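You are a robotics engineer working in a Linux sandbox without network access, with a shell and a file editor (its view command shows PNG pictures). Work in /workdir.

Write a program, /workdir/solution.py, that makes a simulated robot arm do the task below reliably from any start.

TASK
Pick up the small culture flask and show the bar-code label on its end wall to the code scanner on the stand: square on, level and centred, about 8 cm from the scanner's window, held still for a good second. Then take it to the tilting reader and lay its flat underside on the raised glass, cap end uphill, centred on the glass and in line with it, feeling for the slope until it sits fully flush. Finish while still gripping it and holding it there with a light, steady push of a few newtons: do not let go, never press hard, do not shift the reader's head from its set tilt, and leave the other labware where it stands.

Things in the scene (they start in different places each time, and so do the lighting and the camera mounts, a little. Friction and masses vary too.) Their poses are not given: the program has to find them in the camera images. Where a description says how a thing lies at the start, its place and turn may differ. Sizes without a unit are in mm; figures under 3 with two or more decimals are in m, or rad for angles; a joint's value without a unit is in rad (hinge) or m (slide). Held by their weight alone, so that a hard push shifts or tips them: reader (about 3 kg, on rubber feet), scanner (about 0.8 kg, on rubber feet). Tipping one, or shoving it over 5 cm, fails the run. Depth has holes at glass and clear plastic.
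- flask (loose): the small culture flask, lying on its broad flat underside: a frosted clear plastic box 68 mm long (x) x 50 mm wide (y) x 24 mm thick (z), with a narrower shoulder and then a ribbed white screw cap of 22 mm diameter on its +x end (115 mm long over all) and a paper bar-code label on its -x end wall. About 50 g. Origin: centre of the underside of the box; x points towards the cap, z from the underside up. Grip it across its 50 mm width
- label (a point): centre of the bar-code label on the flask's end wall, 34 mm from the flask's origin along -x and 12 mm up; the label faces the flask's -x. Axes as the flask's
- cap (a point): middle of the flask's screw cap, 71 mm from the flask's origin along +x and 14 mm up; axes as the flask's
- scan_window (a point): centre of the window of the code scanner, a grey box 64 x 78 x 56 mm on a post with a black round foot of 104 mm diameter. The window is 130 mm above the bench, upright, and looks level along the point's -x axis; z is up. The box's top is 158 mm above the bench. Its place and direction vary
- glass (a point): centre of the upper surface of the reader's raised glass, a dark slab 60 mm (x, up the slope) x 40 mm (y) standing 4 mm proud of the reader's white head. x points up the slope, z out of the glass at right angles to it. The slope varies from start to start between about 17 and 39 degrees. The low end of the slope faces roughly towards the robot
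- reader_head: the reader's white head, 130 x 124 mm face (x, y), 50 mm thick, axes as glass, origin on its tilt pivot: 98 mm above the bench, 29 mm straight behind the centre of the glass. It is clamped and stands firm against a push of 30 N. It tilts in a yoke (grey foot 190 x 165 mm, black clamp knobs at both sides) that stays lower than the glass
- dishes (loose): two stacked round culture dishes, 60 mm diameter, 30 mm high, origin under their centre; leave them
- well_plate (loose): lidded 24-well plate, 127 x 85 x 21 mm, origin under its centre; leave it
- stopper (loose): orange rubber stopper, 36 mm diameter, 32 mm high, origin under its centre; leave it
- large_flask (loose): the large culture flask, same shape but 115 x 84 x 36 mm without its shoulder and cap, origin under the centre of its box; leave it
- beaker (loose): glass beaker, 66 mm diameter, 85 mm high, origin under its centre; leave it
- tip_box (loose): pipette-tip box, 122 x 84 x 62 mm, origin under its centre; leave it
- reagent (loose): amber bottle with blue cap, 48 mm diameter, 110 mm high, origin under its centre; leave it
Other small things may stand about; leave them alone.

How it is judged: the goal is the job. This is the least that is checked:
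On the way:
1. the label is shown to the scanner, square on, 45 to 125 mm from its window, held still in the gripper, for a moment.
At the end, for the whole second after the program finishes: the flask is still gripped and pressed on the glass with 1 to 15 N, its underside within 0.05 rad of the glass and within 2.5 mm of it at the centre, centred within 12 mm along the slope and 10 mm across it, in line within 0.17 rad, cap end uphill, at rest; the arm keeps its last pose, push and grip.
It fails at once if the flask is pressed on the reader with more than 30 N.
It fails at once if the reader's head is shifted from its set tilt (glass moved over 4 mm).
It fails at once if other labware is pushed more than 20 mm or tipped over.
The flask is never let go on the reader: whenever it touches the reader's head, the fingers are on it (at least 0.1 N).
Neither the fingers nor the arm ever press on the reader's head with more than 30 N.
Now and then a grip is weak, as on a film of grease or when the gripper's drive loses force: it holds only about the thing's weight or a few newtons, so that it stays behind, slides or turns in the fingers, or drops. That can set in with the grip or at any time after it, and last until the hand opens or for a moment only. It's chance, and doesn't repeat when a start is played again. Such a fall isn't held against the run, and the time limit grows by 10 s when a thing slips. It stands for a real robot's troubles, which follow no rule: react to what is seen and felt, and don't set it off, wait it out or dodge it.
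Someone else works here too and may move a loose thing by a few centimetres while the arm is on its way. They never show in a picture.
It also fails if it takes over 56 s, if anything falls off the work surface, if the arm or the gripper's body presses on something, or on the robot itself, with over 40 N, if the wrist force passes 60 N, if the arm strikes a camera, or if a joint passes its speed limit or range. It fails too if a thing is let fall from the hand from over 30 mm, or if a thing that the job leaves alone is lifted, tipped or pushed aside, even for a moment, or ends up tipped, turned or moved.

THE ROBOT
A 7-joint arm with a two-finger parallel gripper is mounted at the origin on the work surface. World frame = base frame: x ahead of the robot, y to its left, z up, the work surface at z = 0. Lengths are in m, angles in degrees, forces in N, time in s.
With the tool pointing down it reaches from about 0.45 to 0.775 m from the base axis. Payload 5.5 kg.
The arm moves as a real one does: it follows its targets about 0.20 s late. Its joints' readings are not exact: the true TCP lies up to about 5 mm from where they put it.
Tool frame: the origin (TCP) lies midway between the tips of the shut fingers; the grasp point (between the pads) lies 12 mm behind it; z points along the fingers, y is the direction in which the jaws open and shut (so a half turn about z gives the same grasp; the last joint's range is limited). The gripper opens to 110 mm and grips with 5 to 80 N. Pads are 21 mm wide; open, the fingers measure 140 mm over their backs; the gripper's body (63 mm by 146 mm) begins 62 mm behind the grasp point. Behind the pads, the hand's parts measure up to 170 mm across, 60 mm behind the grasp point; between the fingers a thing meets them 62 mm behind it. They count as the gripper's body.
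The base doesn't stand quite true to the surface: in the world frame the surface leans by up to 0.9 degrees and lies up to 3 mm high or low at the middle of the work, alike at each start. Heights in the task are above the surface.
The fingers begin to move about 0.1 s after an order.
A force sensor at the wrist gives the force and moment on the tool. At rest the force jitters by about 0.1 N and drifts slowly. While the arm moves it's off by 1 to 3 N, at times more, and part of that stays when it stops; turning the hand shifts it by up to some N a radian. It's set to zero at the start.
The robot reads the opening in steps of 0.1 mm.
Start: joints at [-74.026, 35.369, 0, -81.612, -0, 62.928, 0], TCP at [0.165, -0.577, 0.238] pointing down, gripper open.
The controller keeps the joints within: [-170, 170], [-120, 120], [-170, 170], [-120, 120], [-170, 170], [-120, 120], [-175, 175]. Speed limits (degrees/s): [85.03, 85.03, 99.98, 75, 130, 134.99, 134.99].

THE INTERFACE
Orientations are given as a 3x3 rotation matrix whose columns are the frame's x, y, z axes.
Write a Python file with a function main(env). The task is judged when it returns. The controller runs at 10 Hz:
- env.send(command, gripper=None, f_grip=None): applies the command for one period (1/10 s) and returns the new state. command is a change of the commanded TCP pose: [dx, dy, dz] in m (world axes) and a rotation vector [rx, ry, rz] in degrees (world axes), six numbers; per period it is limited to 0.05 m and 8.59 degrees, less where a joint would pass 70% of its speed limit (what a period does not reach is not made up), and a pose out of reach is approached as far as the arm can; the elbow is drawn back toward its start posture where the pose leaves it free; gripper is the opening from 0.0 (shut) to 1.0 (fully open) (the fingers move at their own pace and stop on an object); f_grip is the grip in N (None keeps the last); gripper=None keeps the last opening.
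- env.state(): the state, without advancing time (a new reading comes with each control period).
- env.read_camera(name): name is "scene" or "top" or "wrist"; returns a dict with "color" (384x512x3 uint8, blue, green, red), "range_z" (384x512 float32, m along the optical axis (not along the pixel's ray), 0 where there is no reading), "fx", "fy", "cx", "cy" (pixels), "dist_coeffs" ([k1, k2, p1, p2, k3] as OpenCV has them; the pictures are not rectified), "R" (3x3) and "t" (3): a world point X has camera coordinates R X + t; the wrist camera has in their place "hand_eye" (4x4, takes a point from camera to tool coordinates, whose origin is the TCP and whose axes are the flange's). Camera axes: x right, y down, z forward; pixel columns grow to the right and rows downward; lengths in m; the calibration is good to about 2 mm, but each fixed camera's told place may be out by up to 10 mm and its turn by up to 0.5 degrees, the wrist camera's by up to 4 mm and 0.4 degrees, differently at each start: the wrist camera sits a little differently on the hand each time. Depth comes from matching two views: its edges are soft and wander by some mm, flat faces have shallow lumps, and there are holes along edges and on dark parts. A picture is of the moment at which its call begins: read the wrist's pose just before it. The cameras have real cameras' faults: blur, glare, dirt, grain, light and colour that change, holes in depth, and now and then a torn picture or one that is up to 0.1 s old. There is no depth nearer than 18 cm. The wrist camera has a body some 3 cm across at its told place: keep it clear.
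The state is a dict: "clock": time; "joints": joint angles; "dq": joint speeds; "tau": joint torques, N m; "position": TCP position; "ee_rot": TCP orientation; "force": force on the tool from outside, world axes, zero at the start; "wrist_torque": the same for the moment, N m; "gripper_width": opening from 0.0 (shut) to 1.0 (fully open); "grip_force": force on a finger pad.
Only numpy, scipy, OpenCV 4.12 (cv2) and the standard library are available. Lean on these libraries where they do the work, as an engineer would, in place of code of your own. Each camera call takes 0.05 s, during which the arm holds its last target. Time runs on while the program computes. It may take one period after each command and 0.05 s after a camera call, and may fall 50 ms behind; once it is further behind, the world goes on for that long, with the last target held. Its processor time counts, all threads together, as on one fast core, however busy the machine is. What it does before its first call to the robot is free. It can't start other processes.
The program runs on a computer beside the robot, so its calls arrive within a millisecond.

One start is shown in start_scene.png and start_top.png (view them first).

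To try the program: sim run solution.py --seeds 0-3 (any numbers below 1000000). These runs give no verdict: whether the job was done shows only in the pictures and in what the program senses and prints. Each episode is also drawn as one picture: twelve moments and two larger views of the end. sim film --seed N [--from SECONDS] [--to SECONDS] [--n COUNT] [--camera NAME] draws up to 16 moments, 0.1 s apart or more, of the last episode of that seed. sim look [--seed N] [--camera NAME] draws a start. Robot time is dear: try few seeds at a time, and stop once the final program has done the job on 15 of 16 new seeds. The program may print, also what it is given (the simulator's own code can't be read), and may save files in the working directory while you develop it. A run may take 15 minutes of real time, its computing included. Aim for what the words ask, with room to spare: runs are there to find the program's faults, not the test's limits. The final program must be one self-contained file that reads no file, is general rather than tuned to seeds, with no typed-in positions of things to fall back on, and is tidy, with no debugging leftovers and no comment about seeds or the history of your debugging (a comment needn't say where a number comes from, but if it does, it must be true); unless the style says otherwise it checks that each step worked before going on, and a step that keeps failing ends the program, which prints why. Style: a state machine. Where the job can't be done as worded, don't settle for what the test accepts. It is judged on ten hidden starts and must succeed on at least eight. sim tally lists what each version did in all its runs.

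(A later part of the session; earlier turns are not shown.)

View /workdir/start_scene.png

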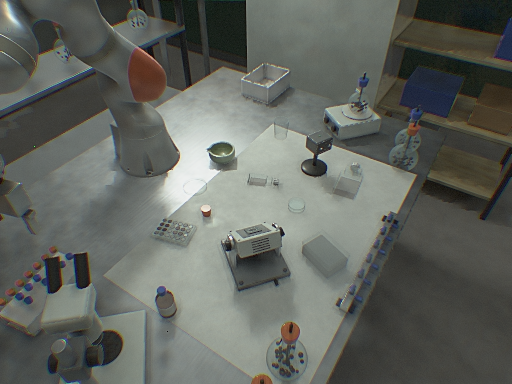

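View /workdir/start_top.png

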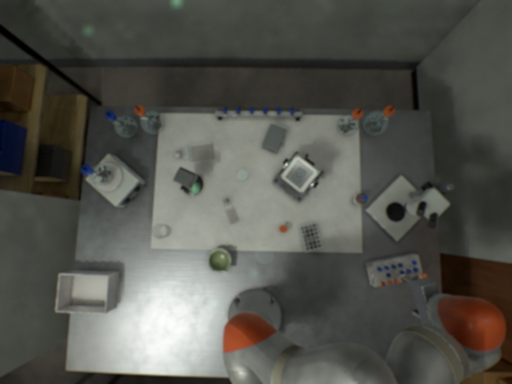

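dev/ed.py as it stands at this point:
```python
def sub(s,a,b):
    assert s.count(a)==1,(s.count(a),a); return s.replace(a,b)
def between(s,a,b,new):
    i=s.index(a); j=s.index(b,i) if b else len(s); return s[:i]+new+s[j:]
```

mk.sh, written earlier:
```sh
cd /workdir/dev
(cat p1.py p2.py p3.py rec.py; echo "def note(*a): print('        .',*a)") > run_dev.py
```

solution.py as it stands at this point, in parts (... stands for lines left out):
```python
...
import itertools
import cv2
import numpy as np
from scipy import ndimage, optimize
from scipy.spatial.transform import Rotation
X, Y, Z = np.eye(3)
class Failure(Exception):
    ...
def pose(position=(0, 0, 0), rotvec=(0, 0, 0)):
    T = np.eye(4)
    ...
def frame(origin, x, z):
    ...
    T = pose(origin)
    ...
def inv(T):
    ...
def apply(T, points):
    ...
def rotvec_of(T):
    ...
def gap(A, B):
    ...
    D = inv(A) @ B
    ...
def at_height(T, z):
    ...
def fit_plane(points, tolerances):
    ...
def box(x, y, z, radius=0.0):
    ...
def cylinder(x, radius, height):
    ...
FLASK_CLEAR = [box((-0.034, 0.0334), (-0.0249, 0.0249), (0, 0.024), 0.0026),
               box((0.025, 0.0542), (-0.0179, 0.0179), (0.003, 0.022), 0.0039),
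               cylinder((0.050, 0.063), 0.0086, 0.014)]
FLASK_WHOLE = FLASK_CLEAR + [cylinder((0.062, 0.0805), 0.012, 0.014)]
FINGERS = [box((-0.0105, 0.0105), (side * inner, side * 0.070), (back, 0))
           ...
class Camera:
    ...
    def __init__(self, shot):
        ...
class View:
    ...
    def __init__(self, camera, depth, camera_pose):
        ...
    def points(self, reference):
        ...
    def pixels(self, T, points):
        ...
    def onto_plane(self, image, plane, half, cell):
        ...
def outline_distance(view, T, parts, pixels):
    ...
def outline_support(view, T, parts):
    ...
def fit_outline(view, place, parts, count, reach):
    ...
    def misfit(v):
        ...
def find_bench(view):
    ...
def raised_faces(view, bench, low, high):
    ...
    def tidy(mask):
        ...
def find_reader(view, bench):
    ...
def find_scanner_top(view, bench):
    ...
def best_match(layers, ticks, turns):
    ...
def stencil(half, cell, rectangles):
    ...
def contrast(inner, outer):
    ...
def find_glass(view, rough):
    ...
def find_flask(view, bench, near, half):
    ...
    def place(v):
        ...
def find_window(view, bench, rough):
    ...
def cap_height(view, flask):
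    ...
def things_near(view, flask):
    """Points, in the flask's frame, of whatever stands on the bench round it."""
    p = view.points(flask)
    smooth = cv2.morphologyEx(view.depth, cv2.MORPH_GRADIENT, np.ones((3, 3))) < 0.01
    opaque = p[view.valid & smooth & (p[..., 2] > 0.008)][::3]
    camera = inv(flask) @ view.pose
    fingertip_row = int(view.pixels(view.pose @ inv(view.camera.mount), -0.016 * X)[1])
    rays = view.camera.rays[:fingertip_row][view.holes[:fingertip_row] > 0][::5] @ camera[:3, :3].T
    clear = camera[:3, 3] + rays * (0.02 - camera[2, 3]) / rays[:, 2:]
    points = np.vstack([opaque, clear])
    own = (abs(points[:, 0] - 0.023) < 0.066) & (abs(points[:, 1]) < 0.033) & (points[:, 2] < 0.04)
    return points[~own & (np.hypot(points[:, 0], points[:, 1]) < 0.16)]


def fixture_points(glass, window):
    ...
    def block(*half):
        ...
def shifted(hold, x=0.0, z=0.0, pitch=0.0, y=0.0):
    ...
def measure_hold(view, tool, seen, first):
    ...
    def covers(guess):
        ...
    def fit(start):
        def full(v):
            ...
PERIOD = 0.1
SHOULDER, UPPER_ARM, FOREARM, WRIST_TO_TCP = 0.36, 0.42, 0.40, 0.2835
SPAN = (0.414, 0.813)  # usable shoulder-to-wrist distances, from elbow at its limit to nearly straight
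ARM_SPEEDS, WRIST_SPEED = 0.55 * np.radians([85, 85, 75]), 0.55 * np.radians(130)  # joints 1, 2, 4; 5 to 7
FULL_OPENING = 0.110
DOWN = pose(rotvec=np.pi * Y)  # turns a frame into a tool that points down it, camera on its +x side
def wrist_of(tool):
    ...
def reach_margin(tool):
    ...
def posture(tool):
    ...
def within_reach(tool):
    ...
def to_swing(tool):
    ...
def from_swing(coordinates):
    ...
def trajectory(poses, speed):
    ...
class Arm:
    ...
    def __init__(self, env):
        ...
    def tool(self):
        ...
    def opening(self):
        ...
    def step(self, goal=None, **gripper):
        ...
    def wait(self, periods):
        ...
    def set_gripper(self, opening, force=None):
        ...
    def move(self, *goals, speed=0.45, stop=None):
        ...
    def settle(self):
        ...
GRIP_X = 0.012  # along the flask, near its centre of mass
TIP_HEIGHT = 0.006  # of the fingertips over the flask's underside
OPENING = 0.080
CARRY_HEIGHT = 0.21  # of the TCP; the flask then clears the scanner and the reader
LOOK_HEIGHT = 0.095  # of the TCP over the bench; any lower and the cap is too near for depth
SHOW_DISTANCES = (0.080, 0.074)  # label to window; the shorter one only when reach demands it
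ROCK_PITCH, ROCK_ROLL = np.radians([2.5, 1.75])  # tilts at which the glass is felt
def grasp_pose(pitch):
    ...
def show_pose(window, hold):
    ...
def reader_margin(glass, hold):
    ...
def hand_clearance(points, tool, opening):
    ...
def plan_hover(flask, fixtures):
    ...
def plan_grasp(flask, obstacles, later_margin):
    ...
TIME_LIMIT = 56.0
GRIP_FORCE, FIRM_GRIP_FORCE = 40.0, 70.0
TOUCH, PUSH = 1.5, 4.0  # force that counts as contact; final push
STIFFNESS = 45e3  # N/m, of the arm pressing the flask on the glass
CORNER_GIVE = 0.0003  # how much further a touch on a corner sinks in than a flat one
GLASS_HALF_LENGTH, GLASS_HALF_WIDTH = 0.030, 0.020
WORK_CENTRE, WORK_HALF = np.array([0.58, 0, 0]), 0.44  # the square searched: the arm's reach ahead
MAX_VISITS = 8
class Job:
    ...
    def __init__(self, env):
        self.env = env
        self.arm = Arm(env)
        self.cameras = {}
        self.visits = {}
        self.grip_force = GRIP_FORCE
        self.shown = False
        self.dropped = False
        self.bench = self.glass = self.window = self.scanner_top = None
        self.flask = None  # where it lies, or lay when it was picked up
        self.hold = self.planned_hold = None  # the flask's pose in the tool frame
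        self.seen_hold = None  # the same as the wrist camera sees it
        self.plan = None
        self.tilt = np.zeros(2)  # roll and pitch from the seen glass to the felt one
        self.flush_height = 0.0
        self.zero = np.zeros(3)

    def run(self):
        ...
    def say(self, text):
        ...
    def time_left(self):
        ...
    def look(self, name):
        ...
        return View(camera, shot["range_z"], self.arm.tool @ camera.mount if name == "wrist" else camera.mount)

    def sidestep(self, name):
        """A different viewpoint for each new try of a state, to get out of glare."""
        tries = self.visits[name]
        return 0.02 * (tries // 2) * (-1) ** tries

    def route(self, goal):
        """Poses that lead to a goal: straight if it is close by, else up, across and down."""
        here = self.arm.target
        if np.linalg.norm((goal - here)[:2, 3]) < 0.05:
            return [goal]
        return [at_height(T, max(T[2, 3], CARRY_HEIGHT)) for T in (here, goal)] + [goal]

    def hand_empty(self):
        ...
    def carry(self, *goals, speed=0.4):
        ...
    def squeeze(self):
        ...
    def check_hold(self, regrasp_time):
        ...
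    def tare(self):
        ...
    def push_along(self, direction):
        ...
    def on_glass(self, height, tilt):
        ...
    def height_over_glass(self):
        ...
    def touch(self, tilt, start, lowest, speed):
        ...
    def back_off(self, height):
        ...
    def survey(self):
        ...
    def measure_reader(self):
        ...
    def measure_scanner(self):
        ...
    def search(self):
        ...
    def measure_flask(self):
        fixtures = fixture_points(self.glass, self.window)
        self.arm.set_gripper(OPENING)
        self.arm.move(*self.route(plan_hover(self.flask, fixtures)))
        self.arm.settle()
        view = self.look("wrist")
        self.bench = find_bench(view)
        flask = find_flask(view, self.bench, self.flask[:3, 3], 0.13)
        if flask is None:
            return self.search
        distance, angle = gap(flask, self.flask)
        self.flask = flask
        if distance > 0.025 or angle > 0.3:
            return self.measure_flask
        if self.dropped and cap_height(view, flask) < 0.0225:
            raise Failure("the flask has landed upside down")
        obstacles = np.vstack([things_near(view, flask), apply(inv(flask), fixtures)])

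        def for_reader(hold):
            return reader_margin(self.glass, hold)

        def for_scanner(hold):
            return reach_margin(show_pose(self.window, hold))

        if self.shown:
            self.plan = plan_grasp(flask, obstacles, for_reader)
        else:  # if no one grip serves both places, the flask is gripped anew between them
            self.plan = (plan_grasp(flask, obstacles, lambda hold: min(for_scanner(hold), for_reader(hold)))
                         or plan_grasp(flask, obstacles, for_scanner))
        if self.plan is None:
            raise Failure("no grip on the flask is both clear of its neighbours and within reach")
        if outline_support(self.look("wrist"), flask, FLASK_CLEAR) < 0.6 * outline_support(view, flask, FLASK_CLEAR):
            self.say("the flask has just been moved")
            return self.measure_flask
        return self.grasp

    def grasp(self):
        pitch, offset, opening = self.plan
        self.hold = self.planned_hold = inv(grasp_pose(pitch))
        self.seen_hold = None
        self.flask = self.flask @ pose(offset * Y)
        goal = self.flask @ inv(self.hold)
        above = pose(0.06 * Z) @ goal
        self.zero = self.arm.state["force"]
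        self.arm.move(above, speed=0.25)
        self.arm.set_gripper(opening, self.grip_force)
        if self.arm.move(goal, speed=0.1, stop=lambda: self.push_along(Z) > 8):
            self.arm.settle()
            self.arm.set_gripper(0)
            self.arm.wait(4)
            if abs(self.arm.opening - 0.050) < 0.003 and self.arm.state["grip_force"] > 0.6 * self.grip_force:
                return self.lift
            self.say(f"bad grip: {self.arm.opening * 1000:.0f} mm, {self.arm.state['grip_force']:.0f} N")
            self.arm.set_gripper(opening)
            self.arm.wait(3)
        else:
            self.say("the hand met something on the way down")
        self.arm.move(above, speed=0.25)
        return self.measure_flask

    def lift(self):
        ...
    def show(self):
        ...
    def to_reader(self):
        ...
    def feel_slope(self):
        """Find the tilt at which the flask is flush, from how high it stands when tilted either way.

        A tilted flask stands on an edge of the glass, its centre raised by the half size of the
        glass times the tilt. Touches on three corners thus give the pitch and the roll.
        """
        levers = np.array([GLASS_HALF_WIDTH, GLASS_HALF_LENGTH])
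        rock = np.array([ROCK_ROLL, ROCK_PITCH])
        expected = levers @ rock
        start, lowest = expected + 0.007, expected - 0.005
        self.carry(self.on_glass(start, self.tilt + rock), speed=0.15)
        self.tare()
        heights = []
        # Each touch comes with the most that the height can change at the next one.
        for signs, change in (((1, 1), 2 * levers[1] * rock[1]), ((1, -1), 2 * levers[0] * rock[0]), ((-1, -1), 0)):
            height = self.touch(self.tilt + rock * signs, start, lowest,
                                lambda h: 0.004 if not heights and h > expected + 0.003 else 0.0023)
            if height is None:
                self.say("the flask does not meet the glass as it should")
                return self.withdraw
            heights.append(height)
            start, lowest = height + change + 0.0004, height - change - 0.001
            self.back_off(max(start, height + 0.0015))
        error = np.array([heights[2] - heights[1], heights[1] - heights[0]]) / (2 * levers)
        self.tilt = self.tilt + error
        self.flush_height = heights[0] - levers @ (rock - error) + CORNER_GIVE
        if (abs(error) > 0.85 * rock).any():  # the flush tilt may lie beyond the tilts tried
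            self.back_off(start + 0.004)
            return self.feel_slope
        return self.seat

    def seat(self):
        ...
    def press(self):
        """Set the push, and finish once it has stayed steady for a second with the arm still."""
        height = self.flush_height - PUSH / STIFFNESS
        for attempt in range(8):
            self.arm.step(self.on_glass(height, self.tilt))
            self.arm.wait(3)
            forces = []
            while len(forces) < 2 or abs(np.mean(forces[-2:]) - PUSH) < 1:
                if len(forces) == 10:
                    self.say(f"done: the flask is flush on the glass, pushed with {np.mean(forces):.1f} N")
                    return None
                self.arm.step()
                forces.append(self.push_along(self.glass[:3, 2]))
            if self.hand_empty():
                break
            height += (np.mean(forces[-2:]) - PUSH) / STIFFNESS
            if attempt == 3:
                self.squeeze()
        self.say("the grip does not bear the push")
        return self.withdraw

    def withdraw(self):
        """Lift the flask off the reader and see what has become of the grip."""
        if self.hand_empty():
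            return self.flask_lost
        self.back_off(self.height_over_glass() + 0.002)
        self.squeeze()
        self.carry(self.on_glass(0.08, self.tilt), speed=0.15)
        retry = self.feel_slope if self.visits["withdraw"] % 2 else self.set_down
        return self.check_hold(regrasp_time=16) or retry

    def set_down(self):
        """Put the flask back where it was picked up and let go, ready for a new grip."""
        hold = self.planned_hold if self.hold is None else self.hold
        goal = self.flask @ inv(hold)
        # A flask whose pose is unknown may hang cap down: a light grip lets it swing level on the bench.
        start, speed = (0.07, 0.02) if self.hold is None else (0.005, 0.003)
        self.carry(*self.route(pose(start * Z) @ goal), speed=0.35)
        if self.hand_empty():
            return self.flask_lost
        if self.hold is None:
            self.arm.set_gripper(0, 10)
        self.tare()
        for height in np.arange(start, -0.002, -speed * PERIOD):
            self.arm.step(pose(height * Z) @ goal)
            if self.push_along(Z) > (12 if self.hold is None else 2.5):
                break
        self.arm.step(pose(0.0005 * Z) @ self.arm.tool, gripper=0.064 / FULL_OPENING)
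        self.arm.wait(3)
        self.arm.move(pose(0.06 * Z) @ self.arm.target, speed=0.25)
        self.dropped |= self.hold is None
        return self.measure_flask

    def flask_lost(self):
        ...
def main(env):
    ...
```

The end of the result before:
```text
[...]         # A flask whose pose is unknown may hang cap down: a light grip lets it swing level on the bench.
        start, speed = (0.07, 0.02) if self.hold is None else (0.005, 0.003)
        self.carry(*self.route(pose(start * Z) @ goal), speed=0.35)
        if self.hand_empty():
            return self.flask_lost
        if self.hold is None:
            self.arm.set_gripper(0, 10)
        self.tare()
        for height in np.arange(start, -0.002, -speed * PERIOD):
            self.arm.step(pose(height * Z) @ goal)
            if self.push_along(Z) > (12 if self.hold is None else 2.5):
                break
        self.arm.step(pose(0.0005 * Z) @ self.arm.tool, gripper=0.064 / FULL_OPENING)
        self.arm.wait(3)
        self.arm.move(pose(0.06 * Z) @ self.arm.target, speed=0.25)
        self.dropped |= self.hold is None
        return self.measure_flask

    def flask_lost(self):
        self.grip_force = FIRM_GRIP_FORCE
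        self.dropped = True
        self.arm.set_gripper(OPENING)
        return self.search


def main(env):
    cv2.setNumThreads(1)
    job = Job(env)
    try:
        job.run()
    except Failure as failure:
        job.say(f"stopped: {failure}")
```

```bash
cd /workdir/dev; python3 - <<'E'
from ed import *
s=open('p1.py').read()
s=sub(s,'''    rays = view.camera.rays[:fingertip_row][view.holes[:fingertip_row] > 0][::5] @ camera[:3, :3].T
''','''    holes = cv2.morphologyEx(view.holes, cv2.MORPH_OPEN, np.ones((7, 7)))[:fingertip_row]
    rays = view.camera.rays[:fingertip_row][holes > 0][::5] @ camera[:3, :3].T
''')
open('p1.py','w').write(s)
s=open('p3.py').read()
s=sub(s,'''            raise Failure("no grip on the flask is both clear of its neighbours and within reach")
''','''            self.say("no grip on the flask is both clear of its neighbours and within reach")
            return self.measure_flask
''')
s=sub(s,"def route(self, goal):","def route(self, goal, height=CARRY_HEIGHT):")
s=sub(s,"max(T[2, 3], CARRY_HEIGHT)) for T","max(T[2, 3], height)) for T")
s=sub(s,'''        self.carry(*self.route(pose(start * Z) @ goal), speed=0.35)''','''        self.carry(*self.route(pose(start * Z) @ goal, CARRY_HEIGHT + start), speed=0.35)''')
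s=sub(s,'''            forces = []
            while len(forces) < 2 or abs(np.mean(forces[-2:]) - PUSH) < 1:''','''            least = PUSH - 1 if attempt < 5 else PUSH - 2  # a weak grip may bear no more than this
            forces = []
            while len(forces) < 2 or least < np.mean(forces[-2:]) < PUSH + 1:''')
s=sub(s,'''        self.say("the grip does not bear the push")
''','''        self.say("the grip does not bear the push")
        self.grip_suspect = True
''')
s=sub(s,'''        retry = self.feel_slope if self.visits["withdraw"] % 2 else self.set_down
''','''        retry = self.set_down if self.grip_suspect else self.feel_slope
        self.grip_suspect = True
''')
s=sub(s,"        self.seen_hold = None\n        self.flask","        self.seen_hold = None\n        self.grip_suspect = False\n        self.flask")
s=sub(s,"        self.dropped = False\n","        self.dropped = False\n        self.grip_suspect = False  # this grip has already failed once on the reader\n")
s=sub(s,"        # Each touch comes with the most that the height can change at the next one.","        # (roll and pitch signs of a touch, the most by which the next touch's height can differ)")
open('p3.py','w').write(s)
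E
sh mk.sh; cd ..; sim run solution.py --seeds 100-105 | grep -v drawn
```

```text
seed 100: ran (33.6 s, 0.1 s of it while the program computed)
  peaks (forces smoothed over 0.04 s; joint_speed as a share of its limit): {'wrist_N': 6.73, 'joint_speed': 0.54}
  printed:
      0.0 s  survey
      0.8 s  measure_reader
      2.8 s  measure_scanner
      5.6 s  measure_flask
      7.8 s  grasp
     10.2 s  lift
     11.4 s  show
     16.2 s  to_reader
     19.6 s  feel_slope
     29.4 s  seat
     30.9 s  press
     32.3 s  done: the flask is flush on the glass, pushed with 4.0 N
seed 101: ran (31.9 s)
  peaks (forces smoothed over 0.04 s; joint_speed as a share of its limit): {'wrist_N': 4.95, 'joint_speed': 0.54}
  printed:
      0.0 s  survey
      0.7 s  measure_reader
      2.8 s  measure_scanner
      5.2 s  measure_flask
      7.1 s  grasp
      9.3 s  lift
     10.7 s  show
     14.8 s  to_reader
     17.4 s  feel_slope
     26.9 s  seat
     28.6 s  press
     30.6 s  done: the flask is flush on the glass, pushed with 3.6 N
seed 102: ran (31.95 s)
  peaks (forces smoothed over 0.04 s; joint_speed as a share of its limit): {'wrist_N': 4.65, 'joint_speed': 0.48}; upsets: ['flask was moved 26 mm at 6.2 s']
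  printed:
      0.0 s  survey
      0.7 s  measure_reader
      2.9 s  measure_scanner
      5.3 s  measure_flask
      7.2 s  measure_flask
      8.3 s  grasp
     10.7 s  lift
     12.0 s  show
     15.3 s  to_reader
     18.0 s  feel_slope
     26.9 s  seat
     28.6 s  press
     30.6 s  done: the flask is flush on the glass, pushed with 3.6 N
seed 103: ran (35.15 s)
  peaks (forces smoothed over 0.04 s; joint_speed as a share of its limit): {'wrist_N': 4.82, 'joint_speed': 0.65}; upsets: ['flask was moved 18 mm at 5.6 s']
  printed:
      0.0 s  survey
      0.7 s  measure_reader
      2.5 s  measure_scanner
      4.9 s  measure_flask
      6.8 s  measure_flask
      7.8 s  grasp
     10.2 s  lift
     11.5 s  show
     16.1 s  to_reader
     20.1 s  feel_slope
     29.6 s  seat
     31.2 s  press
     33.9 s  done: the flask is flush on the glass, pushed with 3.4 N
seed 104: ran (33.2 s)
  peaks (forces smoothed over 0.04 s; joint_speed as a share of its limit): {'wrist_N': 4.34, 'joint_speed': 0.52}
  printed:
      0.0 s  survey
      0.7 s  measure_reader
      3.1 s  measure_scanner
      5.2 s  measure_flask
      7.3 s  grasp
      9.6 s  lift
     10.8 s  show
     15.3 s  to_reader
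     18.2 s  feel_slope
     27.7 s  seat
     29.3 s  press
     31.9 s  done: the flask is flush on the glass, pushed with 3.2 N
seed 105: ran (32.52 s, 0.12 s of it while the program computed)
  peaks (forces smoothed over 0.04 s; joint_speed as a share of its limit): {'wrist_N': 3.94, 'joint_speed': 0.51}; upsets: ['flask was moved 29 mm at 7.4 s']
  printed:
      0.0 s  survey
      0.8 s  measure_reader
      3.2 s  measure_scanner
      5.9 s  measure_flask
      8.4 s  grasp
     10.8 s  lift
     12.1 s  show
     15.8 s  to_reader
     18.7 s  feel_slope
     27.6 s  seat
     29.2 s  press
     31.2 s  done: the flask is flush on the glass, pushed with 3.7 N
6 run
```

```bash
cd /workdir; sim run solution.py --seeds 106-110 | grep -v drawn;  sim run solution.py --seeds 111-115 | grep -v drawn
```

```text
seed 106: ran (31.7 s)
  peaks (forces smoothed over 0.04 s; joint_speed as a share of its limit): {'wrist_N': 5.86, 'joint_speed': 0.51}
  printed:
      0.0 s  survey
      0.7 s  measure_reader
      2.6 s  measure_scanner
      5.2 s  measure_flask
      7.7 s  grasp
      9.9 s  lift
     11.2 s  show
     15.0 s  to_reader
     17.6 s  feel_slope
     26.5 s  seat
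     28.1 s  press
     30.4 s  done: the flask is flush on the glass, pushed with 4.1 N
seed 107: ran (32.4 s)
  peaks (forces smoothed over 0.04 s; joint_speed as a share of its limit): {'wrist_N': 7.56, 'joint_speed': 0.55}
  printed:
      0.0 s  survey
      0.7 s  measure_reader
      2.9 s  measure_scanner
      4.9 s  measure_flask
      7.1 s  grasp
      9.6 s  lift
     10.8 s  show
     15.0 s  to_reader
     18.4 s  feel_slope
     27.4 s  seat
     29.1 s  press
     31.1 s  done: the flask is flush on the glass, pushed with 4.1 N
seed 108: ran (32.3 s)
  peaks (forces smoothed over 0.04 s; joint_speed as a share of its limit): {'wrist_N': 6.58, 'joint_speed': 0.52}; upsets: ['flask was moved 27 mm at 6.2 s']
  printed:
      0.0 s  survey
      0.7 s  measure_reader
      2.6 s  measure_scanner
      5.2 s  measure_flask
      7.4 s  grasp
      9.8 s  lift
     11.1 s  show
     15.2 s  to_reader
     17.9 s  feel_slope
     27.5 s  seat
     29.0 s  press
     31.0 s  done: the flask is flush on the glass, pushed with 3.1 N
seed 109: ran (39.9 s, 0.05 s of it while the program computed)
  peaks (forces smoothed over 0.04 s; joint_speed as a share of its limit): {'wrist_N': 7.17, 'joint_speed': 0.53}
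  printed:
      0.0 s  survey
      0.7 s  measure_reader
      2.8 s  measure_scanner
      5.0 s  measure_flask
      7.0 s  grasp
      9.4 s  lift
     10.7 s  the flask has moved in the fingers
     10.8 s  set_down
     14.3 s  measure_flask
     15.3 s  grasp
     17.6 s  lift
     18.9 s  show
     23.3 s  to_reader
     26.6 s  feel_slope
     35.4 s  seat
     37.2 s  press
     38.6 s  done: the flask is flush on the glass, pushed with 3.2 N
seed 110: ran (46.85 s)
  peaks (forces smoothed over 0.04 s; joint_speed as a share of its limit): {'wrist_N': 7.13, 'joint_speed': 0.53}
  printed:
      0.0 s  survey
      0.7 s  measure_reader
      2.5 s  measure_scanner
      5.2 s  measure_flask
      7.4 s  grasp
      9.7 s  bad grip: 50 mm, 6 N
     10.4 s  measure_flask
     11.4 s  grasp
     13.8 s  lift
     15.1 s  show
     19.1 s  the grip is weak
     19.2 s  set_down
     25.4 s  measure_flask
     26.4 s  grasp
     28.8 s  lift
     30.1 s  to_reader
     32.5 s  feel_slope
     42.0 s  seat
     43.5 s  press
     45.5 s  done: the flask is flush on the glass, pushed with 3.8 N
5 run
seed 111: ran (31.05 s, 0.05 s of it while the program computed)
  peaks (forces smoothed over 0.04 s; joint_speed as a share of its limit): {'wrist_N': 6.27, 'joint_speed': 0.55}
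  printed:
      0.0 s  survey
      0.7 s  measure_reader
      2.7 s  measure_scanner
      5.2 s  measure_flask
      7.3 s  grasp
      9.7 s  lift
     11.0 s  show
     14.3 s  to_reader
     16.9 s  feel_slope
     26.1 s  seat
     27.8 s  press
     29.8 s  done: the flask is flush on the glass, pushed with 3.8 N
seed 112: ran (31.6 s)
  peaks (forces smoothed over 0.04 s; joint_speed as a share of its limit): {'wrist_N': 4.68, 'joint_speed': 0.54}
  printed:
      0.0 s  survey
      0.7 s  measure_reader
      2.8 s  measure_scanner
      5.2 s  measure_flask
      7.6 s  grasp
      9.9 s  lift
     11.2 s  show
     15.0 s  to_reader
     17.9 s  feel_slope
     26.8 s  seat
     28.3 s  press
     30.3 s  done: the flask is flush on the glass, pushed with 3.6 N
seed 113: ran (32.3 s)
  peaks (forces smoothed over 0.04 s; joint_speed as a share of its limit): {'wrist_N': 5.12, 'joint_speed': 0.54}
  printed:
      0.0 s  survey
      0.7 s  measure_reader
      2.9 s  measure_scanner
      5.3 s  measure_flask
      7.9 s  grasp
     10.2 s  lift
     11.6 s  show
     16.5 s  to_reader
     19.6 s  feel_slope
     27.9 s  seat
     29.6 s  press
     31.0 s  done: the flask is flush on the glass, pushed with 3.5 N
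seed 114: ran (33.35 s, 0.05 s of it while the program computed)
  peaks (forces smoothed over 0.04 s; joint_speed as a share of its limit): {'wrist_N': 7.02, 'joint_speed': 0.53}
  printed:
      0.0 s  survey
      0.7 s  measure_reader
      2.5 s  measure_scanner
      5.2 s  measure_flask
      7.5 s  grasp
      9.9 s  lift
     11.2 s  show
     15.3 s  to_reader
     18.8 s  feel_slope
     28.4 s  seat
     30.1 s  press
     32.0 s  done: the flask is flush on the glass, pushed with 4.1 N
seed 115: ran (30.3 s)
  peaks (forces smoothed over 0.04 s; joint_speed as a share of its limit): {'wrist_N': 4.67, 'joint_speed': 0.49}
  printed:
      0.0 s  survey
      0.7 s  measure_reader
      3.0 s  measure_scanner
      5.2 s  measure_flask
      7.3 s  grasp
      9.7 s  lift
     10.9 s  show
     14.2 s  to_reader
     16.4 s  feel_slope
     25.3 s  seat
     27.0 s  press
     29.0 s  done: the flask is flush on the glass, pushed with 3.3 N
5 run
```

```bash
cd /workdir/pics; python3 -c "
import cv2,numpy as np,glob
W=[];T=[]
for s in range(100,116):
    i=cv2.imread(sorted(glob.glob('film_*_%d.png'%s))[-1]); w=i[775:1045,140:540].copy(); w=np.clip(w*(120/w.mean()),0,255).astype(np.uint8); cv2.putText(w,str(s),(5,22),0,.7,(0,0,255),2); W.append(w)
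    a=cv2.resize(i[50:190,90:270],(270,210)); b=cv2.resize(i[500:640,990:1170],(270,210)); T.append(np.hstack([a,b]))
cv2.imwrite('../dev/v.png',np.vstack([np.hstack(W[k:k+4]) for k in range(0,16,4)]))
cv2.imwrite('../dev/w.png',np.vstack([np.hstack(T[k:k+3]) for k in range(0,15,3)]+[np.hstack([T[15],T[15]*0,T[15]*0])]))"; cd ..; sim tally | tail -8; grep -n -i -e 'note' -e seed -e DBG -e 'open(' solution.py; awk 'length>120' solution.py
```

View /workdir/dev/v.png

View /workdir/dev/w.png

```text
version 6, dev/run_dev.py: 3 runs, on seeds 1,5-6; peak wrist force 94 N, highest fall 0 mm, largest shift of a thing to be left alone 0 mm
version 7, dev/run_dev.py: 2 runs, on seeds 1,5; peak wrist force 6 N, highest fall 0 mm, largest shift of a thing to be left alone 0 mm
version 8, dev/run_dev.py: 4 runs, on seeds 8-11; peak wrist force 16 N, highest fall 0 mm, largest shift of a thing to be left alone 0 mm
version 9, dev/run_dev.py: 6 runs, on seeds 20-25; peak wrist force 25 N, highest fall 0 mm, largest shift of a thing to be left alone 0 mm
version 10, dev/run_a.py: 1 runs, on seeds 21; peak wrist force 8 N, highest fall 5 mm, largest shift of a thing to be left alone 0 mm
version 11, dev/run_b.py: 1 runs, on seeds 22; peak wrist force 5 N, highest fall 0 mm, largest shift of a thing to be left alone 0 mm
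version 12, dev/run_c.py: 2 runs, on seeds 2-3; peak wrist force 8 N, highest fall 0 mm, largest shift of a thing to be left alone 0 mm
version 13, solution.py as it stands: 16 runs, on seeds 100-115; peak wrist force 8 N, highest fall 0 mm, largest shift of a thing to be left alone 0 mm
```

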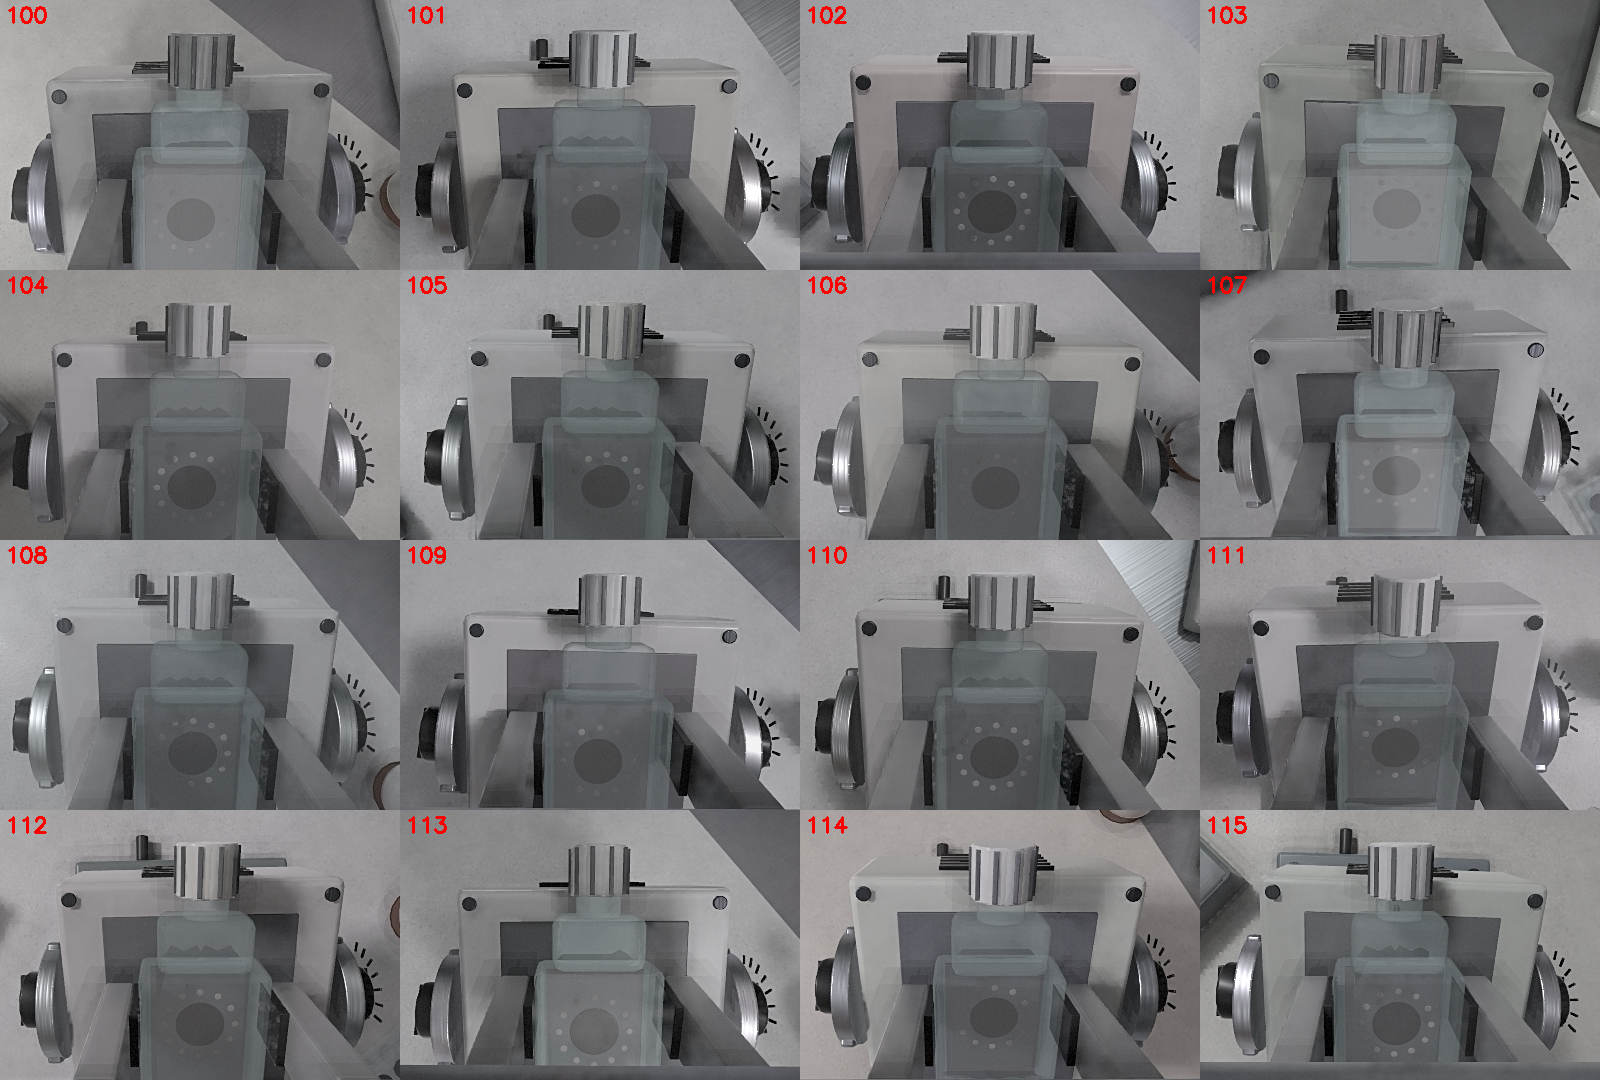

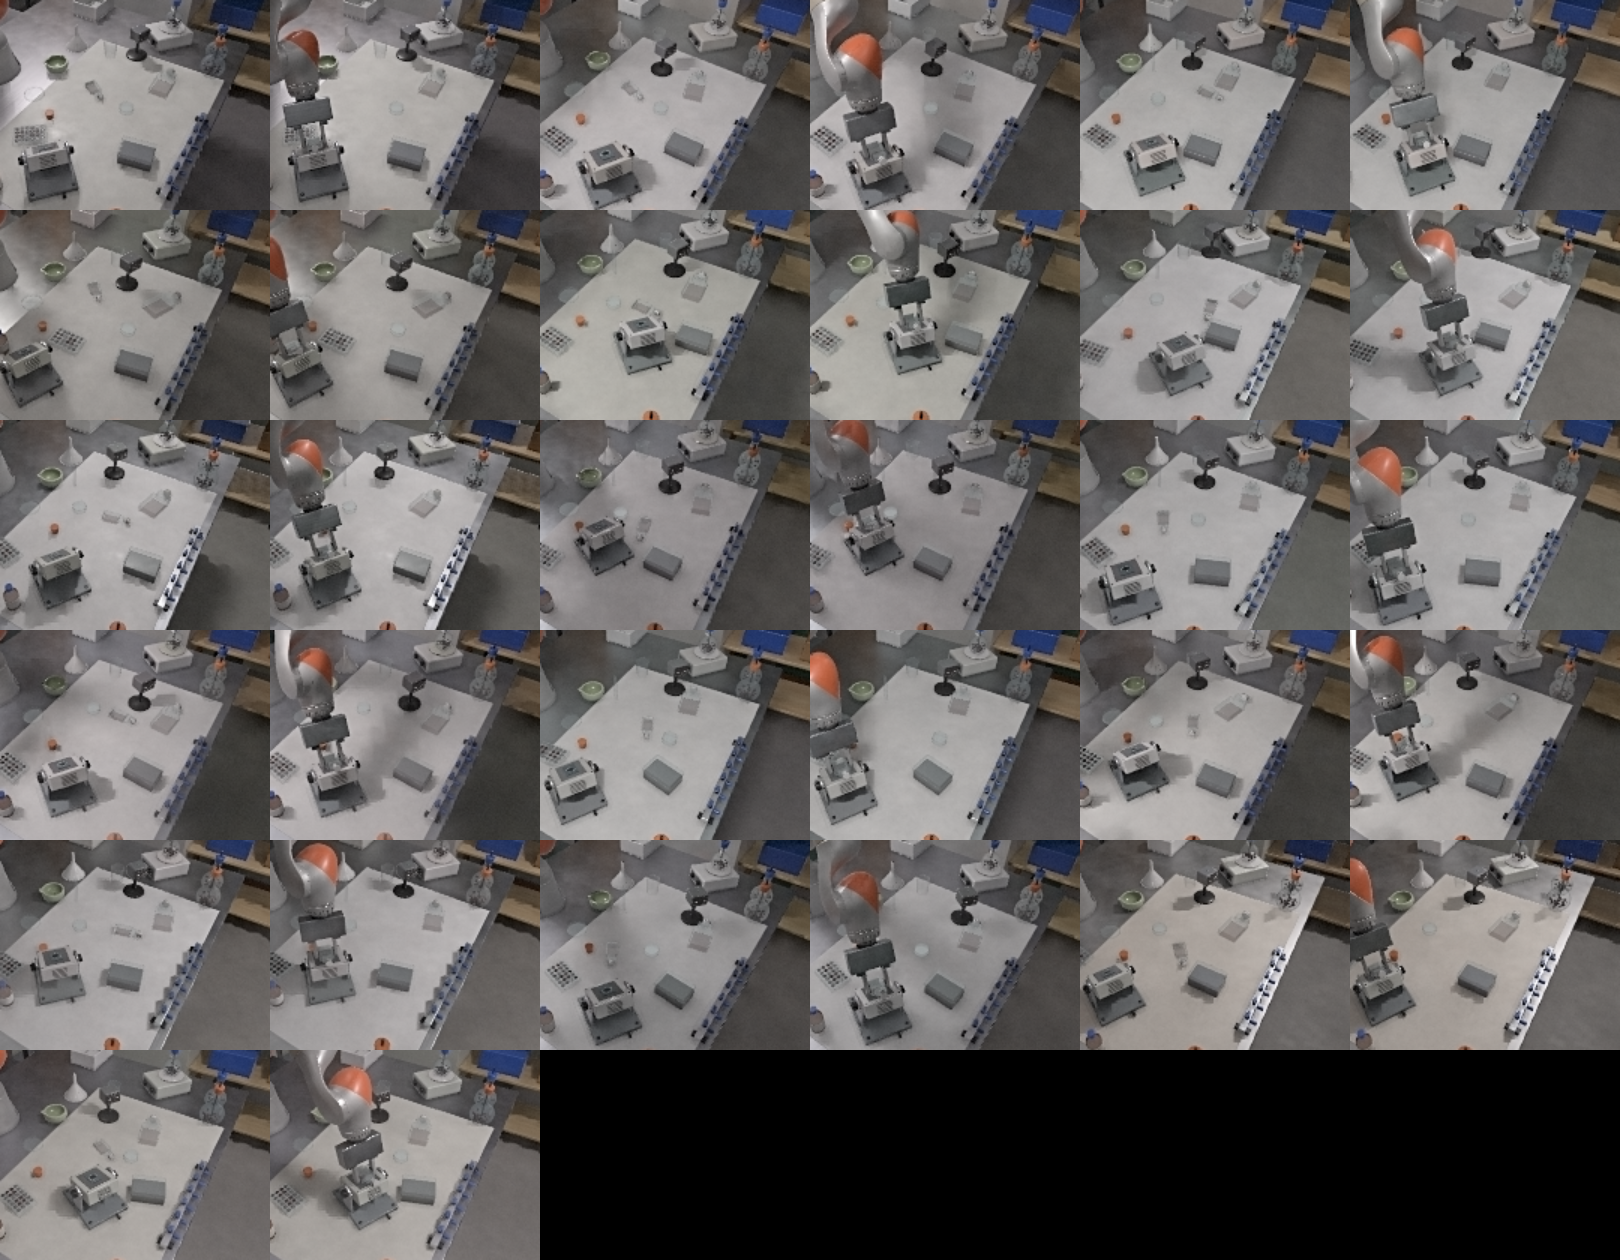

